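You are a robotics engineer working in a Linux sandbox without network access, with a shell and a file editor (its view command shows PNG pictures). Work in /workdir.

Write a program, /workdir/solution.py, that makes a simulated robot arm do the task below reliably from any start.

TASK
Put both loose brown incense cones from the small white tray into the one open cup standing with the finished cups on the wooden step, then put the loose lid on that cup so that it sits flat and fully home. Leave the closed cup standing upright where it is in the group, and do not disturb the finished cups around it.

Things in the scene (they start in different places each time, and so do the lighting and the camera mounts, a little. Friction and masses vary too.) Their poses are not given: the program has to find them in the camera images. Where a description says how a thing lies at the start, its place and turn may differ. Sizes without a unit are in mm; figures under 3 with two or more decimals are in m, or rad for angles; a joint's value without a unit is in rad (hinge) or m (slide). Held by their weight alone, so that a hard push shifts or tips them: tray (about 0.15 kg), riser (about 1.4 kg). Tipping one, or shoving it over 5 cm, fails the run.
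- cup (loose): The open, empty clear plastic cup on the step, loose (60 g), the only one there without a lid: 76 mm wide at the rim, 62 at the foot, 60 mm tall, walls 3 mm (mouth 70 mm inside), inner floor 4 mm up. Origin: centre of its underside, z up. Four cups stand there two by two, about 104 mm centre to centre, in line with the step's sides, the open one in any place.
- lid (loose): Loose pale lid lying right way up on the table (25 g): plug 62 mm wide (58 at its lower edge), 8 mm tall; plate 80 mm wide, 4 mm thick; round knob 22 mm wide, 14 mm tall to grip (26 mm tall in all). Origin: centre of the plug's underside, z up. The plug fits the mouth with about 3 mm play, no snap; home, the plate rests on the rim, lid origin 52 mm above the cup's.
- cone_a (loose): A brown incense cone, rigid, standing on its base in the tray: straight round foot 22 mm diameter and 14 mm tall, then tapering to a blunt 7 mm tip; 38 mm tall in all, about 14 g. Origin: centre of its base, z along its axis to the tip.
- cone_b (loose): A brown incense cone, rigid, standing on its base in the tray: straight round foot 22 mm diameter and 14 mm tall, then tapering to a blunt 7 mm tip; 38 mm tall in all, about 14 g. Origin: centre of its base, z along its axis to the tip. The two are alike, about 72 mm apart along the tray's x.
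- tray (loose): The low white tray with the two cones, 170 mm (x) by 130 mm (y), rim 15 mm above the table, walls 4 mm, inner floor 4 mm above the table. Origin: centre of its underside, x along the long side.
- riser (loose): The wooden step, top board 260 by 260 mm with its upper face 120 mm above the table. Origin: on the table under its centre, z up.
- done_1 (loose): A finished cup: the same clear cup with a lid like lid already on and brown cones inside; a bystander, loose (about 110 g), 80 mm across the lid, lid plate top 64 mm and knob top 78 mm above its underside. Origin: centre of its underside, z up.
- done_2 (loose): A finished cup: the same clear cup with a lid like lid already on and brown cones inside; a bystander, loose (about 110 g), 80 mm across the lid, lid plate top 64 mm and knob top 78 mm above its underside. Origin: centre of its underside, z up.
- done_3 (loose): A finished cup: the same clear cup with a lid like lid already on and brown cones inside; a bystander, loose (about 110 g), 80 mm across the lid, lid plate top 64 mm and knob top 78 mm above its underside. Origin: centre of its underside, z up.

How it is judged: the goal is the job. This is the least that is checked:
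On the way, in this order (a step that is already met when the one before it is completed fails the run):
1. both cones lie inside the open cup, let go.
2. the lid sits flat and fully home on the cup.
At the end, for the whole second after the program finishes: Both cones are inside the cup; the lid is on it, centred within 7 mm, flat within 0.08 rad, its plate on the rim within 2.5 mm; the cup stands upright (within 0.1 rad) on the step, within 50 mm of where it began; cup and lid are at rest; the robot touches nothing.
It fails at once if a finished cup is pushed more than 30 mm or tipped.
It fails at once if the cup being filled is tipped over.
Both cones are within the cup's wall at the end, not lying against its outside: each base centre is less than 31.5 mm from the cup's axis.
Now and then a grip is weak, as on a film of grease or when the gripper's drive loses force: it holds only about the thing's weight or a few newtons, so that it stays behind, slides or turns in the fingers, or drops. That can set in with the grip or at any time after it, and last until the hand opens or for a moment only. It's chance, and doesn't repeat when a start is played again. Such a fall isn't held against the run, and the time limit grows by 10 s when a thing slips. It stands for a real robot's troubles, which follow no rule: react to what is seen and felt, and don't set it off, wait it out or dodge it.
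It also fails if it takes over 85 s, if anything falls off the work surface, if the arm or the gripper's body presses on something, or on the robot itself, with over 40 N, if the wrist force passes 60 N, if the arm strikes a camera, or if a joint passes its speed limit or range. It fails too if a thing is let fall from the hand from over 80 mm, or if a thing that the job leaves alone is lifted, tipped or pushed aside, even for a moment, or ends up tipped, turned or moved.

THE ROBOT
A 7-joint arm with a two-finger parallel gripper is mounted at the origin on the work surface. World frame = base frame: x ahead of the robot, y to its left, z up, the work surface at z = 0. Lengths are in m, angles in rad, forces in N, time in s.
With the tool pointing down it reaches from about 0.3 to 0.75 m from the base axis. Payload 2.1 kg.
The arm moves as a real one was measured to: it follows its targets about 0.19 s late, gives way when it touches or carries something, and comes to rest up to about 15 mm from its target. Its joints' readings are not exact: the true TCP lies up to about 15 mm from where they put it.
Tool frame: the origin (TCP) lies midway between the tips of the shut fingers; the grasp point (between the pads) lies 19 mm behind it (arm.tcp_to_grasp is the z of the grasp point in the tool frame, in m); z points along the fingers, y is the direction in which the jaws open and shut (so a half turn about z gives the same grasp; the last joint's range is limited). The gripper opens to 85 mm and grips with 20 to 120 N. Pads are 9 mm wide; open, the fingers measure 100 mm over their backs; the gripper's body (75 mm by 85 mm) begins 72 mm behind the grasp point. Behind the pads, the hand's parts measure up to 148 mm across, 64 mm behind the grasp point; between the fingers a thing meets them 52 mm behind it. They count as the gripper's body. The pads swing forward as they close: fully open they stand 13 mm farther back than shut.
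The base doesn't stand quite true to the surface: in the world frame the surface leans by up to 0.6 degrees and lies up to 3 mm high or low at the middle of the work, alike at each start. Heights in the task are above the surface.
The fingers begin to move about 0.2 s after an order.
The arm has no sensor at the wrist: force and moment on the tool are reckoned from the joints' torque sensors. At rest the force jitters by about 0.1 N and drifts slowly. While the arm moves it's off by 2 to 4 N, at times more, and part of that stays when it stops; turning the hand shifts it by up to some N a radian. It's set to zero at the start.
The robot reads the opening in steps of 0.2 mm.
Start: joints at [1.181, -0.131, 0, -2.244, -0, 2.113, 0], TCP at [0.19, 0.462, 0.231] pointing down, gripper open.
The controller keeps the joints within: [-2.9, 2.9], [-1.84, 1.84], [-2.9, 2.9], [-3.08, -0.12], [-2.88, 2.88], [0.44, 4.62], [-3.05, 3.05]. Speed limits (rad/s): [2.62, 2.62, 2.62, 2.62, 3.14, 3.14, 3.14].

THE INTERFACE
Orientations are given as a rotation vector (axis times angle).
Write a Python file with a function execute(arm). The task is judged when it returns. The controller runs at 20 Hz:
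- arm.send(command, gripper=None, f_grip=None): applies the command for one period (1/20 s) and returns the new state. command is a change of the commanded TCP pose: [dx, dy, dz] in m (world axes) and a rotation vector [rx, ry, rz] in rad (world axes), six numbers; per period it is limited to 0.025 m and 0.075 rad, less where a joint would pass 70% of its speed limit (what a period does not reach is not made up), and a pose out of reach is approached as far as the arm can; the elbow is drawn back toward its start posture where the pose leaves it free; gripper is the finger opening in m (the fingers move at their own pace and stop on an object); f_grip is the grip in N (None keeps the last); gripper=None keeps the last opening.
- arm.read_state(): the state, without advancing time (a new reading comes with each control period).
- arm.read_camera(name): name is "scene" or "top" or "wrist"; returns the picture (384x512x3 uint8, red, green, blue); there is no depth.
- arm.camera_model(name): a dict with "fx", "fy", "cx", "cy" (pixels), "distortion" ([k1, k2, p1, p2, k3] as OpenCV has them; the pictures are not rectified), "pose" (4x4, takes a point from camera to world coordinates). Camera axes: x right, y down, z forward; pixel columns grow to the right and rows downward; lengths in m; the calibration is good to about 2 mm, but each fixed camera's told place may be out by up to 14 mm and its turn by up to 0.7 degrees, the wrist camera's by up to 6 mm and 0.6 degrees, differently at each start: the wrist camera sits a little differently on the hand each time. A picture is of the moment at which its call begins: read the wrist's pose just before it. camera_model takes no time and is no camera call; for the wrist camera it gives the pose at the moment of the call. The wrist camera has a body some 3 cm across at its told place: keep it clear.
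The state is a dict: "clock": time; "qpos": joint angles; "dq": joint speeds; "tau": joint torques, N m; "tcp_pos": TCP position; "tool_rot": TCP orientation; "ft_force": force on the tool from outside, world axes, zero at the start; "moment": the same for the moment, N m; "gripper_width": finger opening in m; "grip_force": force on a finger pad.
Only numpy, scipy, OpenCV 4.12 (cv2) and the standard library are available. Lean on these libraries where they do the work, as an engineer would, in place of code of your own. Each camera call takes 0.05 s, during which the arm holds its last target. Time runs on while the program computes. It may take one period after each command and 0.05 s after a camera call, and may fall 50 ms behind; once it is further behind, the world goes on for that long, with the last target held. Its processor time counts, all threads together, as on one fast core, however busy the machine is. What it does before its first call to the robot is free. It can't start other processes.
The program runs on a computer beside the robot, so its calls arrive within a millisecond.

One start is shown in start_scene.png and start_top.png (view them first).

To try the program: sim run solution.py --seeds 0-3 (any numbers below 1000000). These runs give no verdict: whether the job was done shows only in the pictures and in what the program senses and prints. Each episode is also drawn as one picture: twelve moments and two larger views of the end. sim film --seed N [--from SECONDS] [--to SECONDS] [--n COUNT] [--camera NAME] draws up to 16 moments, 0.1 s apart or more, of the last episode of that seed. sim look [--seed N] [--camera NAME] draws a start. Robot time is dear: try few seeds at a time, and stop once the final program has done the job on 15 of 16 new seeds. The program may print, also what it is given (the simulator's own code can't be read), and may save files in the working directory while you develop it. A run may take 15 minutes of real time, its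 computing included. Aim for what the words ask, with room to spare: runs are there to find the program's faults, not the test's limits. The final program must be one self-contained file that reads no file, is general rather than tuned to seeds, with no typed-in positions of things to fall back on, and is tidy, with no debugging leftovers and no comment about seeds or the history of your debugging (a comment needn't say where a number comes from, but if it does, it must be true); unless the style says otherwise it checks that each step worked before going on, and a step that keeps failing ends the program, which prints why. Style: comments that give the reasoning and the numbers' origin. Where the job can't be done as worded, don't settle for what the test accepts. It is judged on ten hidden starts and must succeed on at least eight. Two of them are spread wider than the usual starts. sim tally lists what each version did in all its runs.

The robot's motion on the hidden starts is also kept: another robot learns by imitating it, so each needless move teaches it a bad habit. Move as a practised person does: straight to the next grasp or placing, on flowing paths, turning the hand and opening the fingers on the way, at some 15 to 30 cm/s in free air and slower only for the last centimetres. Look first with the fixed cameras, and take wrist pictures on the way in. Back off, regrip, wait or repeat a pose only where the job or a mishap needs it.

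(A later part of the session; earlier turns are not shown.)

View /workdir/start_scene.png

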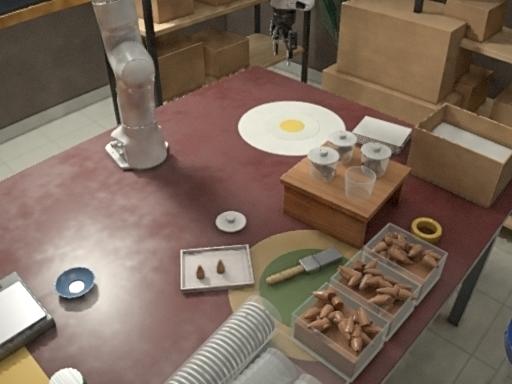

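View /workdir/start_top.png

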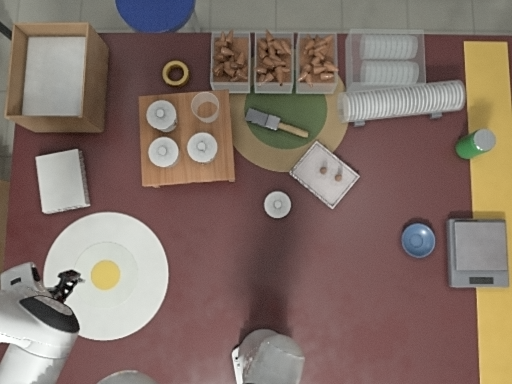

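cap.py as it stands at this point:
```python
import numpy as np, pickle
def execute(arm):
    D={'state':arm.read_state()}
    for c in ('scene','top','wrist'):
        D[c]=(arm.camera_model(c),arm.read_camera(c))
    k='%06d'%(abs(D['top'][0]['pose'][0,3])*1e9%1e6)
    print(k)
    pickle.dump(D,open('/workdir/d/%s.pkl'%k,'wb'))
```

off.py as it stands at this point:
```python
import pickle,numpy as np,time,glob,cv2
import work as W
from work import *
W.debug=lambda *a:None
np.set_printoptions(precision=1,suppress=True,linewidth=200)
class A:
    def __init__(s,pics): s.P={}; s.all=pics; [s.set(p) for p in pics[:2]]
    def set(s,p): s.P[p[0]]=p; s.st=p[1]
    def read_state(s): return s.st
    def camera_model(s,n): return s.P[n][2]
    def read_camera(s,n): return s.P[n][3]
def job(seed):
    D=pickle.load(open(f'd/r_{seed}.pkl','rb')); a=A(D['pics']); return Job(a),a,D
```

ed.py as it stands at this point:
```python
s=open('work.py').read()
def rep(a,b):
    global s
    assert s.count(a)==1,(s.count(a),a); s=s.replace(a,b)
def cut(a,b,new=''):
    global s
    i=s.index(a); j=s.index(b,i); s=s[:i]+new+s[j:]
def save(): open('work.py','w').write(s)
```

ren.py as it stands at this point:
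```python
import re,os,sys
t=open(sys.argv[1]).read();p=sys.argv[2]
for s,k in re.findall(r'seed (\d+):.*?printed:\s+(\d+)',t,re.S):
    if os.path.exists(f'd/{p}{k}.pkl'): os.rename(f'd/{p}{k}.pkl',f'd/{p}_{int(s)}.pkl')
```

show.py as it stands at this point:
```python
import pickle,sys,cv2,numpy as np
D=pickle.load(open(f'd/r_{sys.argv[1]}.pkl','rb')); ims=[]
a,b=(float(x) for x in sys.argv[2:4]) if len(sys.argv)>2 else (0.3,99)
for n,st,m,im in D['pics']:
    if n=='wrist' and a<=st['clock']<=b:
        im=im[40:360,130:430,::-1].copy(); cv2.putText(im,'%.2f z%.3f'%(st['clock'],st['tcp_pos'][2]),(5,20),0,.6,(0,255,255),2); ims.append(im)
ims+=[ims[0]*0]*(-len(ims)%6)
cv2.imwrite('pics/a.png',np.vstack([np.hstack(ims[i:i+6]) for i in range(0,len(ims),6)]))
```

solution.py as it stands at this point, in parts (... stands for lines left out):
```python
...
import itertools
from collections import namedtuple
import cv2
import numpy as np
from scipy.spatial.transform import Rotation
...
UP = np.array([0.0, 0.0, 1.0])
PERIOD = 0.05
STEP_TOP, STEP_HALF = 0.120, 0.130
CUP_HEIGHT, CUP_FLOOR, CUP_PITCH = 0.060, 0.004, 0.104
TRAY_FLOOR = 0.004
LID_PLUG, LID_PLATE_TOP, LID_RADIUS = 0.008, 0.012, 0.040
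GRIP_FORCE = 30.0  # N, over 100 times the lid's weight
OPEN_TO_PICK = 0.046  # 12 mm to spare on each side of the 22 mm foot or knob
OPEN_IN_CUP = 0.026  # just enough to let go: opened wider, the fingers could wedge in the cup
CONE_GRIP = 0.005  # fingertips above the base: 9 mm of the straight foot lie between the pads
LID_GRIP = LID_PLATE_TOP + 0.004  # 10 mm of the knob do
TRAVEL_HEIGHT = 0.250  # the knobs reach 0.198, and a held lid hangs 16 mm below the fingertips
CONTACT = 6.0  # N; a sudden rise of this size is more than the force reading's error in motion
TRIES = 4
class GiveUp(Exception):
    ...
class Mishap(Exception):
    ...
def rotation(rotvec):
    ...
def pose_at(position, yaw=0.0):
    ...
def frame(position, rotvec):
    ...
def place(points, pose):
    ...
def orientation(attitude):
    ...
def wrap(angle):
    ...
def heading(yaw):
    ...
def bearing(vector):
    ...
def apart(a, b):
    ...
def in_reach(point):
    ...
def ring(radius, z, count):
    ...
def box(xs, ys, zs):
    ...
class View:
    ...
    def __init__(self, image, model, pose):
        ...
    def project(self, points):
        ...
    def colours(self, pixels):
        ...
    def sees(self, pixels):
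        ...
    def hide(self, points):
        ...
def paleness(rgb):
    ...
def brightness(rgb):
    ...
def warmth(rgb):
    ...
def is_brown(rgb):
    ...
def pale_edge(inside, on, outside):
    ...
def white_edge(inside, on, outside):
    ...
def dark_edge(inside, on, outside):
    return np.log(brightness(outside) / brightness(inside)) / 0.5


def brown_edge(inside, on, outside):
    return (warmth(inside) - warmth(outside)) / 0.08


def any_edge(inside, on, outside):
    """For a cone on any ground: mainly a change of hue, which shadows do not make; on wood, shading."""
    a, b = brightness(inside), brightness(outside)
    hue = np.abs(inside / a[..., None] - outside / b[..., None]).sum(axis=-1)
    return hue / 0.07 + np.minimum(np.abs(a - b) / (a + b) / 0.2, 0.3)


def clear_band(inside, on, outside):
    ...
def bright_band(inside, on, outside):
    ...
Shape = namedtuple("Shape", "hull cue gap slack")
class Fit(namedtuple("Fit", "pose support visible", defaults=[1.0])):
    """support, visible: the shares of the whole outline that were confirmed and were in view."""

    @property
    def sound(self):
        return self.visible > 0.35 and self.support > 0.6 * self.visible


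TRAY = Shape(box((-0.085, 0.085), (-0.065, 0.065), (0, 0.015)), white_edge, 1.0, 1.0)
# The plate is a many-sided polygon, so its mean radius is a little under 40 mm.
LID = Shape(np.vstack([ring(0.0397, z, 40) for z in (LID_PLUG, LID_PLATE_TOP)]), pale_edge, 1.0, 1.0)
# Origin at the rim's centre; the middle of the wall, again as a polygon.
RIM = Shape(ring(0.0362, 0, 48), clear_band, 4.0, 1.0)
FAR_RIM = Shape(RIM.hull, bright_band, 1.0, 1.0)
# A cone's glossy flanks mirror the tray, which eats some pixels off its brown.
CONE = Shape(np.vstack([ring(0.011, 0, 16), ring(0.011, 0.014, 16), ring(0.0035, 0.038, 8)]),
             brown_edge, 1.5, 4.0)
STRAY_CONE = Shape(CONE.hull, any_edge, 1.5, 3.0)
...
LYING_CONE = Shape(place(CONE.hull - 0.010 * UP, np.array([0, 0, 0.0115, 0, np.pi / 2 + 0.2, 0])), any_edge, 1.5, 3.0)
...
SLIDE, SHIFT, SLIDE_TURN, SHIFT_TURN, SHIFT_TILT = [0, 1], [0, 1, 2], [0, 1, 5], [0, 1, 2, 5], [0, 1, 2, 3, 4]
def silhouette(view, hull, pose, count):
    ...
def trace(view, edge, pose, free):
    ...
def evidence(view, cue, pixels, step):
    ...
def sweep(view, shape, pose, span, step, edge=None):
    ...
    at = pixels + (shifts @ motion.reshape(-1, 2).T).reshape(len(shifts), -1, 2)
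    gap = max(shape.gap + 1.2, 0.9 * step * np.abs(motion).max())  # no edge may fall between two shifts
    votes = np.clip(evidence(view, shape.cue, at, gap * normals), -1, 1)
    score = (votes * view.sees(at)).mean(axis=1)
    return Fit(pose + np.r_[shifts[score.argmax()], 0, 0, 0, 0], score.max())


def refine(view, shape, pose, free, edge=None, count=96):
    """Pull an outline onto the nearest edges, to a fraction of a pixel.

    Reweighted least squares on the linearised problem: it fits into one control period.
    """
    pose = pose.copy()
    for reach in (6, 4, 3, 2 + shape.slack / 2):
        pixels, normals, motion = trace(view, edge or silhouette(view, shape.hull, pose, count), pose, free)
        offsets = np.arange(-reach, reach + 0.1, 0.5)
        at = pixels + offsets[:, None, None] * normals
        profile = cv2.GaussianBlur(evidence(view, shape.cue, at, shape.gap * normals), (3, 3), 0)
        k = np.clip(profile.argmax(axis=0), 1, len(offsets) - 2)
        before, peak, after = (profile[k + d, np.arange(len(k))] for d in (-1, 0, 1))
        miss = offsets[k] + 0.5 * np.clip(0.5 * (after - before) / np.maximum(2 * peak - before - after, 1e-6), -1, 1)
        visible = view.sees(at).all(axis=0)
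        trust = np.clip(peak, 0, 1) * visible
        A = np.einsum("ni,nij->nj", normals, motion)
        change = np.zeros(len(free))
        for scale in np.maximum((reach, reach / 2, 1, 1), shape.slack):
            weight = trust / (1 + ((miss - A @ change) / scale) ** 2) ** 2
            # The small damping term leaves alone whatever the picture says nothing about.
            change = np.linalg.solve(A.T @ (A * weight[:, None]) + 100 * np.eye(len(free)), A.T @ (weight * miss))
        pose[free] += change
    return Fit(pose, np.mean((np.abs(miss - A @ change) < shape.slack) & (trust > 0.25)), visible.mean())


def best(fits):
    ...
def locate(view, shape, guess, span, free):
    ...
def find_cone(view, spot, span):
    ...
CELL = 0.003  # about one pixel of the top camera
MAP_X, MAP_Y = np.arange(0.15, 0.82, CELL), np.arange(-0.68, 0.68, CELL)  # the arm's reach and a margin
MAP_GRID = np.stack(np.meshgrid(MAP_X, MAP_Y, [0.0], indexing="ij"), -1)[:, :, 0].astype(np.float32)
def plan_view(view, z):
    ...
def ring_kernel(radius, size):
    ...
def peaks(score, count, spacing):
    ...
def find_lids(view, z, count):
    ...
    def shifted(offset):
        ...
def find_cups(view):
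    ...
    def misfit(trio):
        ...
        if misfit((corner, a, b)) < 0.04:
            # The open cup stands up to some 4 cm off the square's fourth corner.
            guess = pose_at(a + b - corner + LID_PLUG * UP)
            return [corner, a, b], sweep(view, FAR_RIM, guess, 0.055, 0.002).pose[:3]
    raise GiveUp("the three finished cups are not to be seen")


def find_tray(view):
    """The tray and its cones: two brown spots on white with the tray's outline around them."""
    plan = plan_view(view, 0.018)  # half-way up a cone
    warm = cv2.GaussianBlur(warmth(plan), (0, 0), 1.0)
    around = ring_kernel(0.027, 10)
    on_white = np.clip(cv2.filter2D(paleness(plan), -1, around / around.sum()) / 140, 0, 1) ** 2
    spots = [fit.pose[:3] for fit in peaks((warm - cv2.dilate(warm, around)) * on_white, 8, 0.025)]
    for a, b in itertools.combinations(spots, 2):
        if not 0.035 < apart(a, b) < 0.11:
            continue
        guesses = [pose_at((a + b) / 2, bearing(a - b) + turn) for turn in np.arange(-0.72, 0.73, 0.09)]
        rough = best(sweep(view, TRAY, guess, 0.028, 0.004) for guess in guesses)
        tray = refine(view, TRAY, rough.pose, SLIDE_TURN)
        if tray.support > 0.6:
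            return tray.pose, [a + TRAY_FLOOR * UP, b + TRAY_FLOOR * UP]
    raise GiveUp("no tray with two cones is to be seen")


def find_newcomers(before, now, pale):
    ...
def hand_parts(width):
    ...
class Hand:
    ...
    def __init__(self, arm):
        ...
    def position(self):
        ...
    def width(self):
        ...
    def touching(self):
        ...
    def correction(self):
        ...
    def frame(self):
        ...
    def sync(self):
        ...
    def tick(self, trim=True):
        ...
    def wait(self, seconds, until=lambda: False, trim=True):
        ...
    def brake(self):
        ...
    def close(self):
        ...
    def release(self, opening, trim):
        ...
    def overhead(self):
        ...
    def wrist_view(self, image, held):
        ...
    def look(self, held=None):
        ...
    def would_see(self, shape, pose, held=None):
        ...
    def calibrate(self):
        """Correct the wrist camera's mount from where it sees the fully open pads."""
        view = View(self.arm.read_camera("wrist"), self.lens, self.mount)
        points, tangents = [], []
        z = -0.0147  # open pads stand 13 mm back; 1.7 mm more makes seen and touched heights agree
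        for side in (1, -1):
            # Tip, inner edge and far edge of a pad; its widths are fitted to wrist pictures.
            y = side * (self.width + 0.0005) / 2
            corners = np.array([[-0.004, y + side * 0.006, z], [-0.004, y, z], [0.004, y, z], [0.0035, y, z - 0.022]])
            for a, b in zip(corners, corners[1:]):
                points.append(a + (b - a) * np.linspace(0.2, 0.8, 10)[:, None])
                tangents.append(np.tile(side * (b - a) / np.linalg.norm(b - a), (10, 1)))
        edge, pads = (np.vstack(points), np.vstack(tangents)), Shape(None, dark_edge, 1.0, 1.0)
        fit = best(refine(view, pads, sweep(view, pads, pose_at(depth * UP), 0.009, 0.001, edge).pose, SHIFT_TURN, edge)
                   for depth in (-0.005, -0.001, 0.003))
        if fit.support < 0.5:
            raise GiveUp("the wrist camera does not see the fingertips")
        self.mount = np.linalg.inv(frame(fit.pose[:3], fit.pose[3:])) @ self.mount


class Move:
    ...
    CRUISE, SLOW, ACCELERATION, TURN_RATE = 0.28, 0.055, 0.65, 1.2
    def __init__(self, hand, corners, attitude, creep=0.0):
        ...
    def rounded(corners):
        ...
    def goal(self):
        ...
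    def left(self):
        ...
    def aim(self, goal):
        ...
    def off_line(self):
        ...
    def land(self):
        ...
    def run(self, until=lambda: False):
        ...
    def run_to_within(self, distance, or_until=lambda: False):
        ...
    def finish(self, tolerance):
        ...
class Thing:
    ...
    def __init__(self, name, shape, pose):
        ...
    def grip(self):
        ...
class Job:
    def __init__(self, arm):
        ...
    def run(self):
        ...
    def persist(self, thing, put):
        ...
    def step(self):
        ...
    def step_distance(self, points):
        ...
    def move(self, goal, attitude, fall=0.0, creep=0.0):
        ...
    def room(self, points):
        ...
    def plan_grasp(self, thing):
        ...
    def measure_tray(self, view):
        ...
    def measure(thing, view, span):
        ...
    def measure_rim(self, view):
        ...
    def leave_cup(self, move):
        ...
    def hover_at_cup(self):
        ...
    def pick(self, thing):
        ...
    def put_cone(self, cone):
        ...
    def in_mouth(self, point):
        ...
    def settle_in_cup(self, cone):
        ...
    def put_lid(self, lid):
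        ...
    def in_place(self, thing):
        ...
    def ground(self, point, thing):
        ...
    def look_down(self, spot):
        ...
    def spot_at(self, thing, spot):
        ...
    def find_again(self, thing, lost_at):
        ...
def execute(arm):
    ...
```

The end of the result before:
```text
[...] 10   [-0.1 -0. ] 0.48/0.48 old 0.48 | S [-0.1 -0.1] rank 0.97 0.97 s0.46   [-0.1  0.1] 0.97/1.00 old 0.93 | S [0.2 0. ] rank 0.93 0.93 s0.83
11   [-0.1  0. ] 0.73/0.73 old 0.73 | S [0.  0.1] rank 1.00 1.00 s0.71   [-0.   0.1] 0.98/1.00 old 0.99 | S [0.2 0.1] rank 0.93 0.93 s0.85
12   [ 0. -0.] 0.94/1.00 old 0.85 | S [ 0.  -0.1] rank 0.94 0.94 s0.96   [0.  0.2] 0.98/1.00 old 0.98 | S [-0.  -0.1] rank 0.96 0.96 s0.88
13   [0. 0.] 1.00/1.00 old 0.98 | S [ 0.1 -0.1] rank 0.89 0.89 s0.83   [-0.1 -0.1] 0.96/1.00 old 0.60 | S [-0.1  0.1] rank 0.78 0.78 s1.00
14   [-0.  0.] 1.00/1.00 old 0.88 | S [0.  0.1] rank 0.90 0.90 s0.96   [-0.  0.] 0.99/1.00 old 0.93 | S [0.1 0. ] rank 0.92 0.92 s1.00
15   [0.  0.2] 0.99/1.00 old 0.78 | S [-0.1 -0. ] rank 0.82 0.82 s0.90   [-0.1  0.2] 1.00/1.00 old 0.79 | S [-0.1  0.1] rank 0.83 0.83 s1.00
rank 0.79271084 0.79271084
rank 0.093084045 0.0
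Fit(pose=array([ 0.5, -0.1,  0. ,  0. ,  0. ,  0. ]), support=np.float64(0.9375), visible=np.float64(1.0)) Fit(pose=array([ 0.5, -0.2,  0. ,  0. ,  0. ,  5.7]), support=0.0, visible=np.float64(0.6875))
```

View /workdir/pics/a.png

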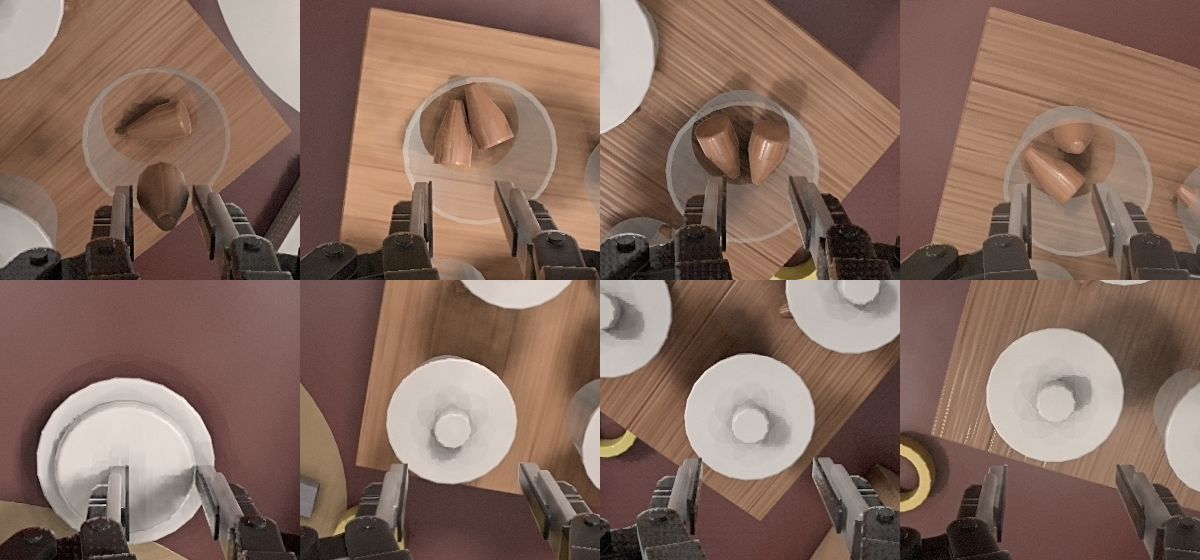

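```bash
cd /workdir; sim run cap.py --seeds 100-139 > cap.log; python3 - <<'E'
import re,os
for s,k in re.findall(r'seed (\d+):.*?printed:\s+(\d+)',open('cap.log').read(),re.S): os.rename(f'd/{k}.pkl',f'd/s{int(s):03d}.pkl')
E
cat > t20.py <<'E'
from off import *
ims=[]
for f in sorted(glob.glob('d/s*.pkl')):
    D=pickle.load(open(f,'rb')); a=A([(n,D['state'],*D[n]) for n in ('top','wrist')]); R=[]; W.debug=lambda *x:R.append(x)
    try:
        t=time.time(); j=Job(a); t=time.time()-t
        att=[np.degrees(j.plan_grasp(x)-bearing(x.pose)*UP) for x in j.cones+[j.lid]]
    except GiveUp as e: print(f,e); continue
    v=j.first_picture; l=find_lids(v,0,2)
    odd=[x for x in att if abs(x).max()>1]
    if odd or R[0][1].support<.9 or l[0].support-l[1].support<.25: print(f,'%.2f'%t,odd,'pads %.2f'%R[0][1].support,'lid %.2f %.2f'%(l[0].support,l[1].support))
    im=v.image.copy()
    for p,r,c in [(j.rim,14,(0,255,0)),(j.lid.pose[:3],16,(0,255,255))]+[(c.pose[:3]+.014*UP,7,(255,0,255)) for c in j.cones]: cv2.circle(im,tuple(int(round(x)) for x in v.project(p)),r,c,1)
    cv2.putText(im,f[3:6],(65,90),0,.6,(0,255,255),2)
    if int(f[3:6])>=100: ims.append(im[70:290,60:460])
cv2.imwrite('pics/a.png',np.vstack([np.hstack(ims[i:i+5]) for i in range(0,40,5)])[:,:,::-1])
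E
python3 t20.py
```

View /workdir/pics/a.png

```bash
cd /workdir; sed -n '/^class Job/,/def put_cone/p' work.py
```

```text
d/s014.pkl 0.25 [] pads 0.87 lid 0.93 0.55
d/s102.pkl 0.24 [] pads 0.77 lid 0.93 0.66
d/s112.pkl 0.25 [array([  0.,   0., -45.])] pads 0.98 lid 0.95 0.52
d/s134.pkl 0.33 [] pads 0.87 lid 0.94 0.59
d/s135.pkl 0.24 [] pads 0.77 lid 0.95 0.56
```

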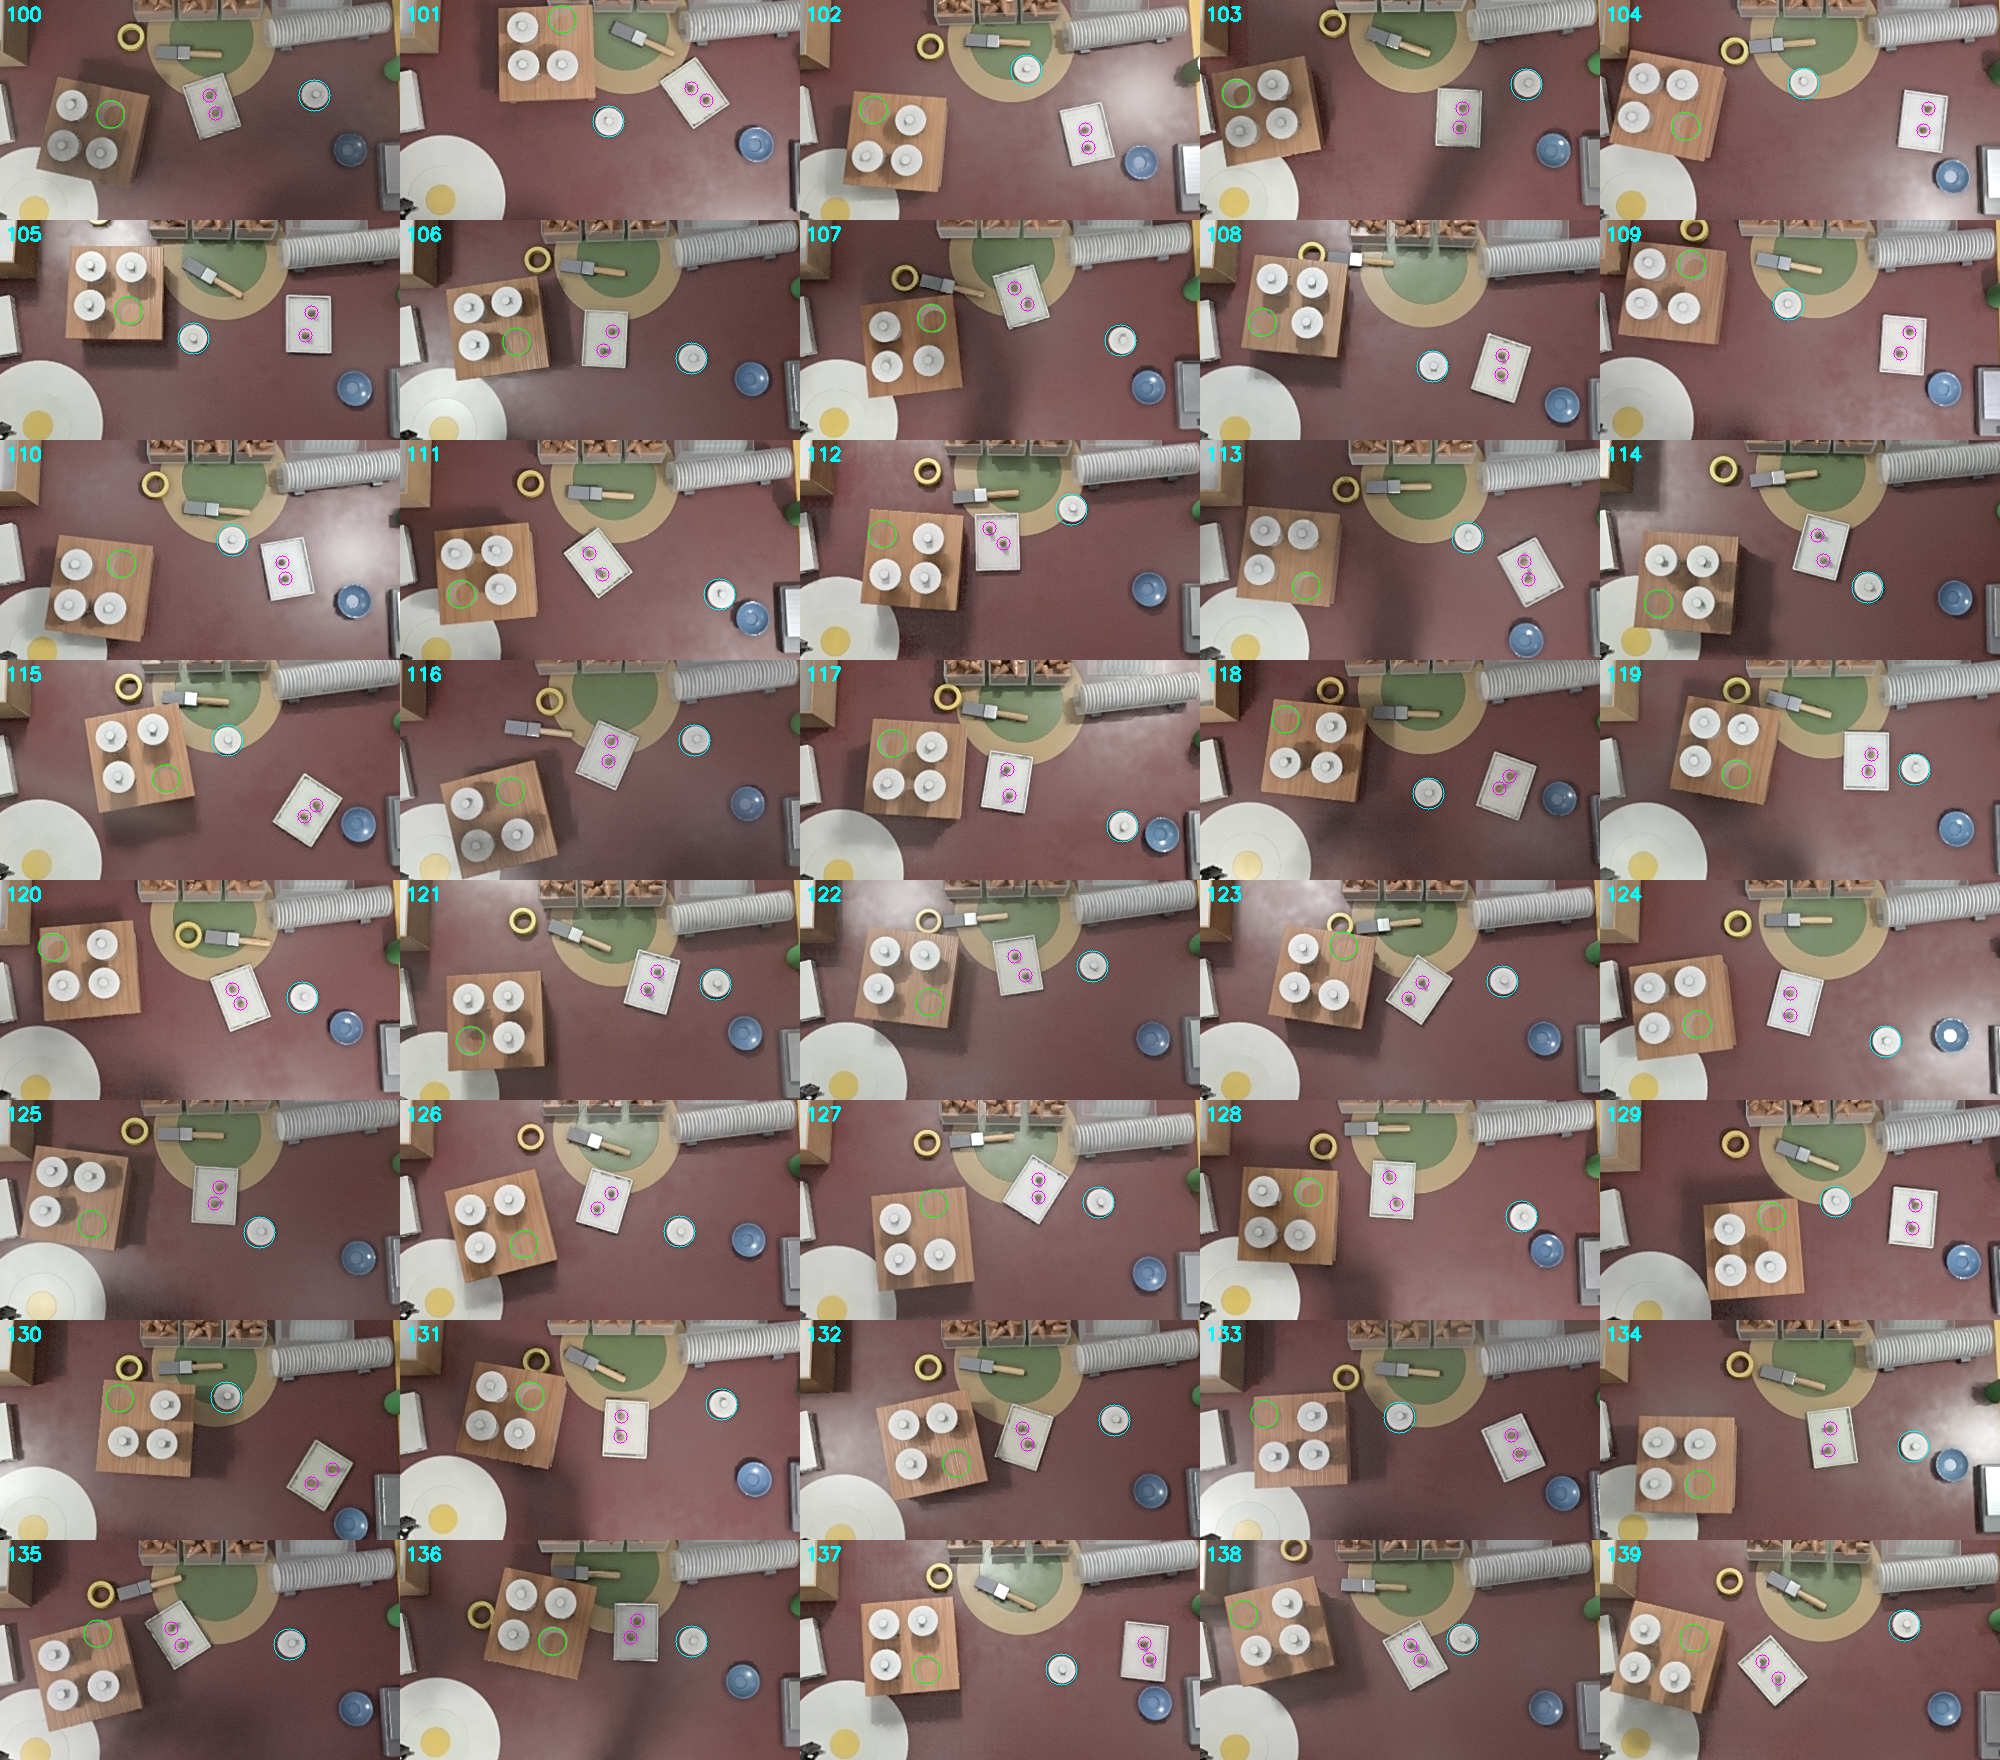

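```text
class Job:
    def __init__(self, arm):
        self.hand = hand = Hand(arm)
        self.home = hand.position.copy()
        self.first_picture = hand.overhead()
        hand.calibrate()
        hand.opening = OPEN_TO_PICK
        self.finished, self.rim = find_cups(self.first_picture)
        self.tray, cones = find_tray(self.first_picture)
        self.cones = [Thing("cone", CONE, pose_at(cone)) for cone in cones]
        lid = find_lids(self.first_picture, 0.0, 1)[0]
        if lid.support < 0.55:
            raise GiveUp("the loose lid is not to be seen")
        self.lid = Thing("lid", LID, lid.pose)
        self.top_error = None  # from the top camera's frame to the hand's, once the tray is seen close up
        self.rim_seen = self.leaving_cup = False

    def run(self):
        # The farther cone first: above it, the fingers hide less of the tray.
        self.cones.sort(key=lambda cone: -np.linalg.norm(cone.pose[:2]))
        for cone in self.cones:
            self.persist(cone, self.put_cone)
        self.persist(self.lid, self.put_lid)

    def persist(self, thing, put):
        """Fetch a thing and put it in its place; after a mishap, find it again and retry."""
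        hand = self.hand
        for tries_left in reversed(range(TRIES)):
            try:
                self.pick(thing)
                put(thing)
                return
            except Mishap as mishap:
                print(f"{hand.state['clock']:.1f} s, {thing.name}: {mishap}")
                if not tries_left:
                    raise GiveUp(f"the {thing.name} failed {TRIES} times, last because {mishap}") from None
            lost_at = hand.position.copy()
            hand.holding = False
            hand.brake()
            self.find_again(thing, lost_at)
            if self.in_place(thing):
                return

    # ------------------------------------------------------------ the way

    @property
    def step(self):
        """The step's pose: the four cups stand around its middle, in line with its sides."""
        _, a, b = self.finished
        return pose_at(np.r_[(a + b)[:2] / 2, self.tray[2]], bearing(a - b) + np.pi / 4)

    def step_distance(self, points):
        local = (points - self.step[:3]) @ rotation(self.step[3:])
        return np.linalg.norm(np.maximum(np.abs(local[..., :2]) - STEP_HALF, 0), axis=-1)

    def move(self, goal, attitude, fall=0.0, creep=0.0):
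        """Out along the fingers, straight across, over the step where it is in the way, and in."""
        hand = self.hand
        start = hand.wanted
        last = goal - fall * orientation(attitude)[:, 2]
        among_things = start[2] < (0.23 if self.step_distance(start) < 0.06 else 0.07)
        first = start - 0.05 * among_things * orientation(hand.attitude)[:, 2]
        corners = [first, last]
        line = np.linspace(first, last, 60)
        near = line[self.step_distance(line) < 0.06]  # 60 mm: a held lid's radius and a margin
        if len(near) and apart(first, last) > 0.04:
            up, down = (np.r_[p[:2], TRAVEL_HEIGHT] for p in near[[0, -1]])
            # Corners that nearly coincide are merged, to keep the curve wide.
            corners = [first, up] if apart(first, up) > 0.04 else [np.r_[first[:2], max(first[2], TRAVEL_HEIGHT)]]
            corners += [down, last] if apart(down, last) > 0.04 else [np.r_[last[:2], max(last[2], TRAVEL_HEIGHT)]]
        kept = [start]
        for corner in corners + [goal]:
            if np.linalg.norm(corner - kept[-1]) > 0.001:
                kept.append(corner)
        return Move(hand, kept[1:] or [goal], attitude, creep)

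    def room(self, points):
        """By how much some points of the hand clear the step, the cups and the tray's walls.

        Less a margin: 6 mm for the step and the cups, whose places are known less well.
        """
        height = points[:, 2] - self.tray[2]
        gaps = [np.hypot(self.step_distance(points), np.maximum(height - STEP_TOP + 0.006, 0)) - 0.006]
        for cup in self.finished + [self.rim]:
            radial = np.linalg.norm(points[:, :2] - cup[:2], axis=1)
            gaps.append(np.maximum(radial - LID_RADIUS, points[:, 2] - self.rim[2] - 0.004) - 0.006)
        local = (points - self.tray[:3]) @ rotation(self.tray[3:])
        from_wall = np.abs((np.abs(local[:, :2]) - [0.083, 0.063]).max(axis=1)) - 0.002
        gaps.append(np.maximum(from_wall - 0.002, height - 0.016))
        return np.min(gaps)

    def plan_grasp(self, thing):
        """Upright, untwisted and low if there is room; else the least departure that makes room."""
        near, far = hand_parts(OPEN_TO_PICK)
        # The whole line that the fingertips sweep, so that no wall gets between the jaws.
        tips = box((-0.005, 0.005), np.linspace(-0.031, 0.031, 22), (0,))
        points = np.vstack([tips] + near[2:] + far)
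        ahead = bearing(thing.pose)
        turns = [(turn, 0.0) for turn in np.arange(-6, 7) * np.pi / 12]
        tilts = [np.zeros(3), *ring(0.2, 0, 8), *ring(0.35, 0, 12), *ring(0.5, 0, 12)]
        if thing.shape is LID:
            heights, tilts = [LID_GRIP], [np.cross(UP, rotation(thing.pose[3:])[:, 2])]
        elif thing.shape is LYING_CONE:
            # Across the axis; the closing jaws square up a cone that lies somewhat askew.  Beside
            # a wall of the tray the grip must be high, at the very middle of the cone.
            turns = [(wrap(thing.pose[5] + flip + skew - ahead), 3 * abs(skew))
                     for flip in (0, np.pi) for skew in (0, -0.3, 0.3, -0.6, 0.6)]
            heights = [0.004, 0.0125]
        else:
            heights = [CONE_GRIP]
        options = [(abs(turn) + cost + 8 * np.linalg.norm(tilt) + 400 * height, height, tilt + (ahead + turn) * UP)
                   for turn, cost in turns if abs(turn) < 2.5 for tilt in tilts for height in heights]
        for _, thing.grip_height, attitude in sorted(options, key=lambda option: option[0]):
            at = points @ orientation(attitude).T + thing.grip
            if at[:, 2].min() > thing.pose[2] - 0.001 and self.room(at) > 0:
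                return attitude
        raise GiveUp(f"there is no room to grip the {thing.name} without pushing a cup, the step or the tray")

    # ------------------------------------------------------------ measuring on the way

    def measure_tray(self, view):
        """The tray gives the cones' height; its first sight also ties the two cameras together."""
        first = self.top_error is None
        fit = locate(view, TRAY, self.tray, 0.05 if first else 0.01, SHIFT_TURN)
        debug('tray', fit)
        if not fit.sound:
            return
        shift = fit.pose[:3] - self.tray[:3]
        self.tray = fit.pose
        for cone in self.cones:
            if cone.shape is CONE and not self.in_place(cone):
                cone.pose[:3] += shift
        if first:
            self.top_error = shift
            for position in self.finished + [self.rim, self.lid.pose[:3]]:
                position += shift

    @staticmethod
    def measure(thing, view, span):
        """Only the lid is large enough to tell its height by its size."""
        free = SHIFT if thing.shape is LID else SLIDE_TURN if thing.shape is LYING_CONE else SLIDE
        fit = locate(view, thing.shape, thing.pose, span, free)
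        debug('thing', fit)
        if fit.sound:
            thing.pose = fit.pose
        return fit.sound

    def measure_rim(self, view):
        fit = locate(view, RIM, pose_at(self.rim), 0.015 if self.rim_seen else 0.035, SHIFT)
        debug('rim', fit, self.hand.position)
        if not (fit.sound and abs(fit.pose[2] - self.rim[2]) < (0.007 if self.rim_seen else 0.015)):
            return False
        self.rim, self.rim_seen = fit.pose[:3], True
        return True

    def leave_cup(self, move):
        """On the way out, the empty hand has the best view of the cup: see that it still stands."""
        hand = self.hand
        self.leaving_cup = False
        for height in (0.02, 0.045):
            move.run(lambda: hand.position[2] > self.rim[2] + height)
            hand.opening = OPEN_TO_PICK
            if self.measure_rim(hand.look()):
                return
        self.rim_seen = False

    def hover_at_cup(self):
        """Look for a cup that was missed on the way, from beside it so that nothing held hides it."""
        aside = 0.10 * heading(bearing(self.rim) - np.pi / 2) + 0.03 * heading(bearing(self.rim))
        self.rim_seen = False
        for spot in (self.rim + aside, self.rim - aside):
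            self.move(np.r_[spot[:2], TRAVEL_HEIGHT + 0.02], bearing(self.rim) * UP).finish(0.005)
            if self.measure_rim(self.hand.look()):
                return
        raise GiveUp("the open cup is not to be seen standing in its place")

    # ------------------------------------------------------------ picking and placing

    def pick(self, thing):
        hand = self.hand
        if not in_reach(thing.pose):
            raise GiveUp(f"the {thing.name} lies out of reach")
        attitude = self.plan_grasp(thing)
        move = self.move(thing.grip, attitude, fall=0.11, creep=0.02)
        if self.leaving_cup:
            self.leave_cup(move)
        hand.opening = OPEN_TO_PICK
        # The first picture finds the thing as soon as the fingers no longer hide it (for a cone,
        # its tray); the second, from close by, is the exact one.
        landmark = (TRAY, self.tray) if thing.shape is CONE else (thing.shape, thing.pose)
        move.run_to_within(0.105, lambda: move.left < 0.17 and hand.would_see(*landmark) > 0.8)
        if thing.shape is CONE:
            self.measure_tray(hand.look())
        else:
            self.measure(thing, hand.look(), 0.035)
        move.aim(thing.grip)
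        move.run_to_within(0.07)
        view = hand.look()
        if thing.shape is CONE:
            self.measure_tray(view)
        seen = self.measure(thing, view, 0.016)
        move.aim(thing.grip)
        if not seen:
            raise Mishap("it is not where it was")
        move.finish(0.002)
        hand.close()

    def put_cone(self, cone):
```

```bash
cd /workdir; cat > t21.py <<'E'
from off import *
ims=[];O=[]
def wood(i,m,o):
    h=lambda c:(c[...,1]-c[...,2])/brightness(c)+0.5*warmth(c)
    return (h(i)-h(o))/.06
ST=Shape(box((-.13,.13),(-.13,.13),(.12,)),wood,1.5,1.5)
for f in sorted(glob.glob('d/s*.pkl')):
    D=pickle.load(open(f,'rb')); a=A([(n,D['state'],*D[n]) for n in ('top','wrist')]); R=[]; W.debug=lambda *x:R.append(x)
    j=Job(a); g=locate(j.first_picture,ST,j.step,.04,SLIDE_TURN); O.append(np.r_[(g.pose-j.step)[[0,1,5]]*1e3,g.support*100])
    if f[3:6] in('102','135','134','014'):
        print(f,R[0][1].pose*1e3); v=View(D['wrist'][1],j.hand.lens,j.hand.mount); im=cv2.resize(np.clip(v.image[220:340,130:450]*1.6,0,255).astype(np.uint8),None,fx=3,fy=3,interpolation=cv2.INTER_CUBIC)
        for s in(1,-1):
            for p in v.project(np.array([[-.004,s*.049,-.0147],[-.004,s*.043,-.0147],[.004,s*.043,-.0147],[.0035,s*.043,-.0367]])): cv2.circle(im,tuple(int(x) for x in (p-[130,220]+.5)*3),2,(0,255,0),-1)
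        ims.append(im)
O=np.array(O); print(O.mean(0),O.std(0),O.min(0),O.max(0)); print(O[::4].T)
cv2.imwrite('pics/a.png',np.vstack([np.hstack(ims[:2]),np.hstack(ims[2:])])[:,:,::-1])
E
python3 t21.py
```

View /workdir/pics/a.png

```text
d/s014.pkl [ 3.7 -0.9 -0.9  0.   0.  -6.1]
d/s102.pkl [ -0.9   2.9  -0.3   0.    0.  -62.7]
d/s134.pkl [-2.   4.6  2.8  0.   0.   4.8]
d/s135.pkl [-0.6  4.6 -1.3  0.   0.  -1.9]
[-0.1  0.3  1.6 75.4] [ 5.2  5.6 25.9 12.8] [-11.1  -9.2 -43.7  44.8] [ 9.2 13.3 76.3 99. ]
[[  5.4   4.4   7.1  -6.7   8.1   3.7  -0.5   3.4  -6.3  -5.6   2.7  -8.2   3.    3.4  -4.5   9.2]
 [  6.1   5.2   1.9   5.9   2.4   7.3  -3.8   4.2  -6.    5.5  -4.7   4.6   5.2   4.4  -8.8   4.7]
 [ 10.4  -5.   18.9  39.7  -3.9  26.7   7.8  -0.6  -1.5  -7.7  26.6  32.2  32.6  76.3 -12.9 -23.9]
 [ 85.4  53.1  85.4  87.5  92.7  93.8  82.3  72.9  75.   83.3  76.   94.8  67.7  81.2  60.4  86.5]]
```

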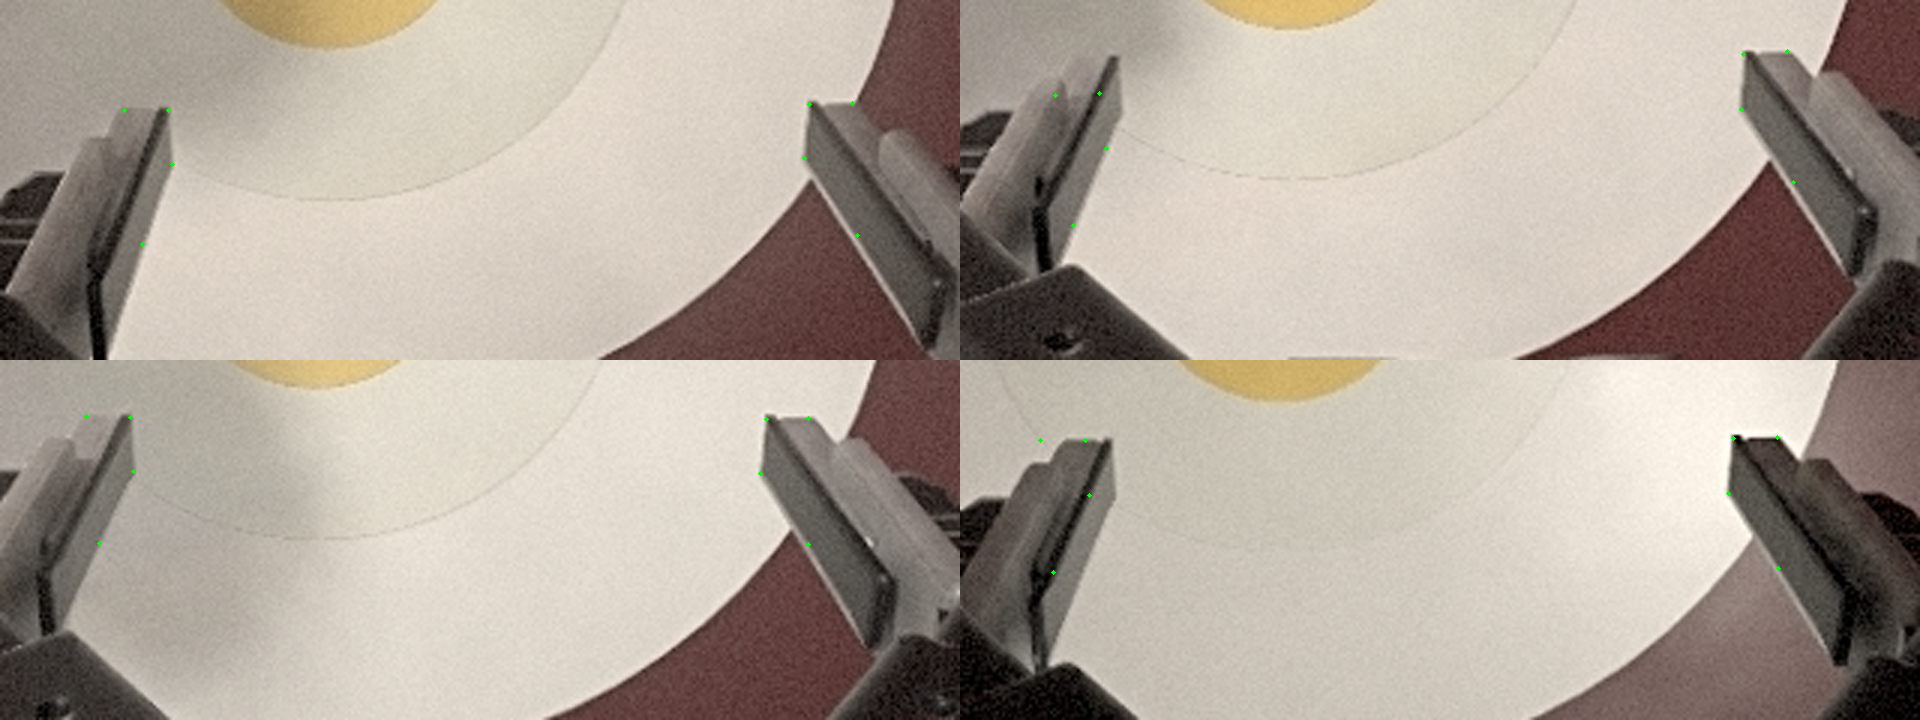

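```bash
cd /workdir; python3 - <<'E'
from ed import *
cut("        points, tangents = [], []\n","        debug('pads'",'''        pad, nominal = Shape(None, dark_edge, 1.0, 1.0), np.zeros(6)
        z = -0.0147  # open pads stand 13 mm back; 1.7 mm more makes seen and touched heights agree
        edges, seen = [], []
        for side in (1, -1):
            # Tip, inner edge and far edge of a pad; its widths are fitted to wrist pictures.
            y = side * (self.width + 0.0005) / 2
            corners = np.array([[-0.004, y + side * 0.006, z], [-0.004, y, z], [0.004, y, z], [0.0035, y, z - 0.022]])
            sides = np.diff(corners, axis=0)
            points = (corners[:-1] + sides * np.linspace(0.2, 0.8, 10)[:, None, None]).reshape(-1, 3)
            edges.append((points, np.tile(side * sides / np.linalg.norm(sides, axis=1, keepdims=True), (10, 1))))
            # Each pad is first found on its own, where only all three edges together can match.
            seen.append(view.project(place(points, sweep(view, pad, nominal, 0.011, 0.0004, edges[-1]).pose)))
        both = tuple(np.vstack(part) for part in zip(*edges))
        pixels, _, motion = trace(view, both, nominal, SHIFT_TURN)
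        rough = nominal.copy()
        rough[SHIFT_TURN] = np.linalg.lstsq(motion.reshape(-1, 4), (np.vstack(seen) - pixels).ravel(), rcond=None)[0]
        fit = refine(view, pad, rough, SHIFT_TURN, both, reaches=(2.5, 2))
''')
rep("def refine(view, shape, pose, free, edge=None, count=96):","def refine(view, shape, pose, free, edge=None, count=96, reaches=(6, 4, 3, 3)):")
rep("for reach in (6, 4, 3, 2 + shape.slack / 2):","for reach in reaches:  # pixels searched to either side")
rep("return np.log(brightness(outside) / brightness(inside)) / 0.5","return np.log(brightness(outside) / brightness(inside)) / 0.2")
rep("np.clip(dark_edge(inside, on, outside), 0, 0.3)","np.clip(0.4 * dark_edge(inside, on, outside), 0, 0.3)")
rep('''def any_edge(''','''def wood_edge(inside, on, outside):
    """The step is both yellower and more strongly coloured than the table."""
    tint = [(rgb[..., 1] - rgb[..., 2]) / brightness(rgb) + warmth(rgb) / 2 for rgb in (inside, outside)]
    return (tint[0] - tint[1]) / 0.06


def any_edge(''')
rep("TRAY = Shape(","STEP = Shape(box((-STEP_HALF, STEP_HALF), (-STEP_HALF, STEP_HALF), (STEP_TOP,)), wood_edge, 1.5, 1.5)\nTRAY = Shape(")
cut("    @property\n    def step(self):","    def step_distance")
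rep("        self.tray, cones = find_tray(","        self.step = find_step(self.first_picture, self.finished)\n        self.tray, cones = find_tray(")
rep("def find_tray(",'''def find_step(view, lids):
    """The step's pose; the cups stand roughly around its middle, in line with its sides."""
    _, a, b = lids
    guess = pose_at((a + b) * [0.5, 0.5, 0], bearing(a - b) + np.pi / 4)
    return locate(view, STEP, guess, 0.03, SLIDE_TURN).pose


def find_tray(''')
rep("[self.rim, self.lid.pose[:3]]","[self.rim, self.step[:3], self.lid.pose[:3]]")
save()
E
cat > t22.py <<'E'
from off import *
import old
O=[]
for f in sorted(glob.glob('d/s*.pkl')):
    D=pickle.load(open(f,'rb')); a=A([(n,D['state'],*D[n]) for n in ('top','wrist')]); R=[]; W.debug=old.debug=lambda *x:R.append(x)
    t=time.time(); j=Job(a); t=time.time()-t; old.Hand(a).calibrate(); d=(R[0][1].pose-R[1][1].pose)*1e3
    att=[np.degrees(j.plan_grasp(x)-bearing(x.pose)*UP) for x in j.cones+[j.lid]]
    O.append(np.r_[d[[0,1,2,5]],R[0][1].support*100,t*1e3])
    if abs(d[:3]).max()>.5 or R[0][1].support<.9 or abs(np.array(att)).max()>1: print(f,R[0][1].pose*1e3,d,R[0][1].support,np.array(att)[:,2],j.step_distance(np.array([x.pose[:3] for x in j.cones+[j.lid]]))*1e3)
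print(np.median(O,0),np.min(O,0))
E
python3 t22.py
```

```text
d/s101.pkl [ 3.5 -0.1 -1.9  0.   0.  -8.9] [-0. -0. -0.  0.  0. -1.] 1.0 [  0.   0. -15.] [284.5 327.7  61.5]
d/s102.pkl [ -1.    1.5   4.3   0.    0.  -19.6] [-0.1 -1.4  4.6  0.   0.  43.2] 0.9166666666666666 [0. 0. 0.] [418.3 427.6 260.2]
d/s105.pkl [ -0.4  -4.8  -1.    0.    0.  -10.2] [-0.1 -0.  -0.1  0.   0.  -0.1] 1.0 [ 0.  0. 30.] [419.4 399.4  72.6]
d/s112.pkl [-0.2 -2.9 -1.5  0.   0.  -8.9] [-0.2  0.  -0.2  0.   0.  -0.9] 1.0 [-30.   0.   0.] [ 74.6 119.3 327.8]
d/s135.pkl [ 2.4  2.5  5.6  0.   0.  -2.6] [ 3.  -2.1  6.9  0.   0.  -0.7] 1.0 [0. 0. 0.] [120.6 138.7 459.7]
[ -0.1   0.   -0.1  -0.7 100.  233.8] [ -0.3  -2.1  -0.3  -6.5  91.7 176.5]
```

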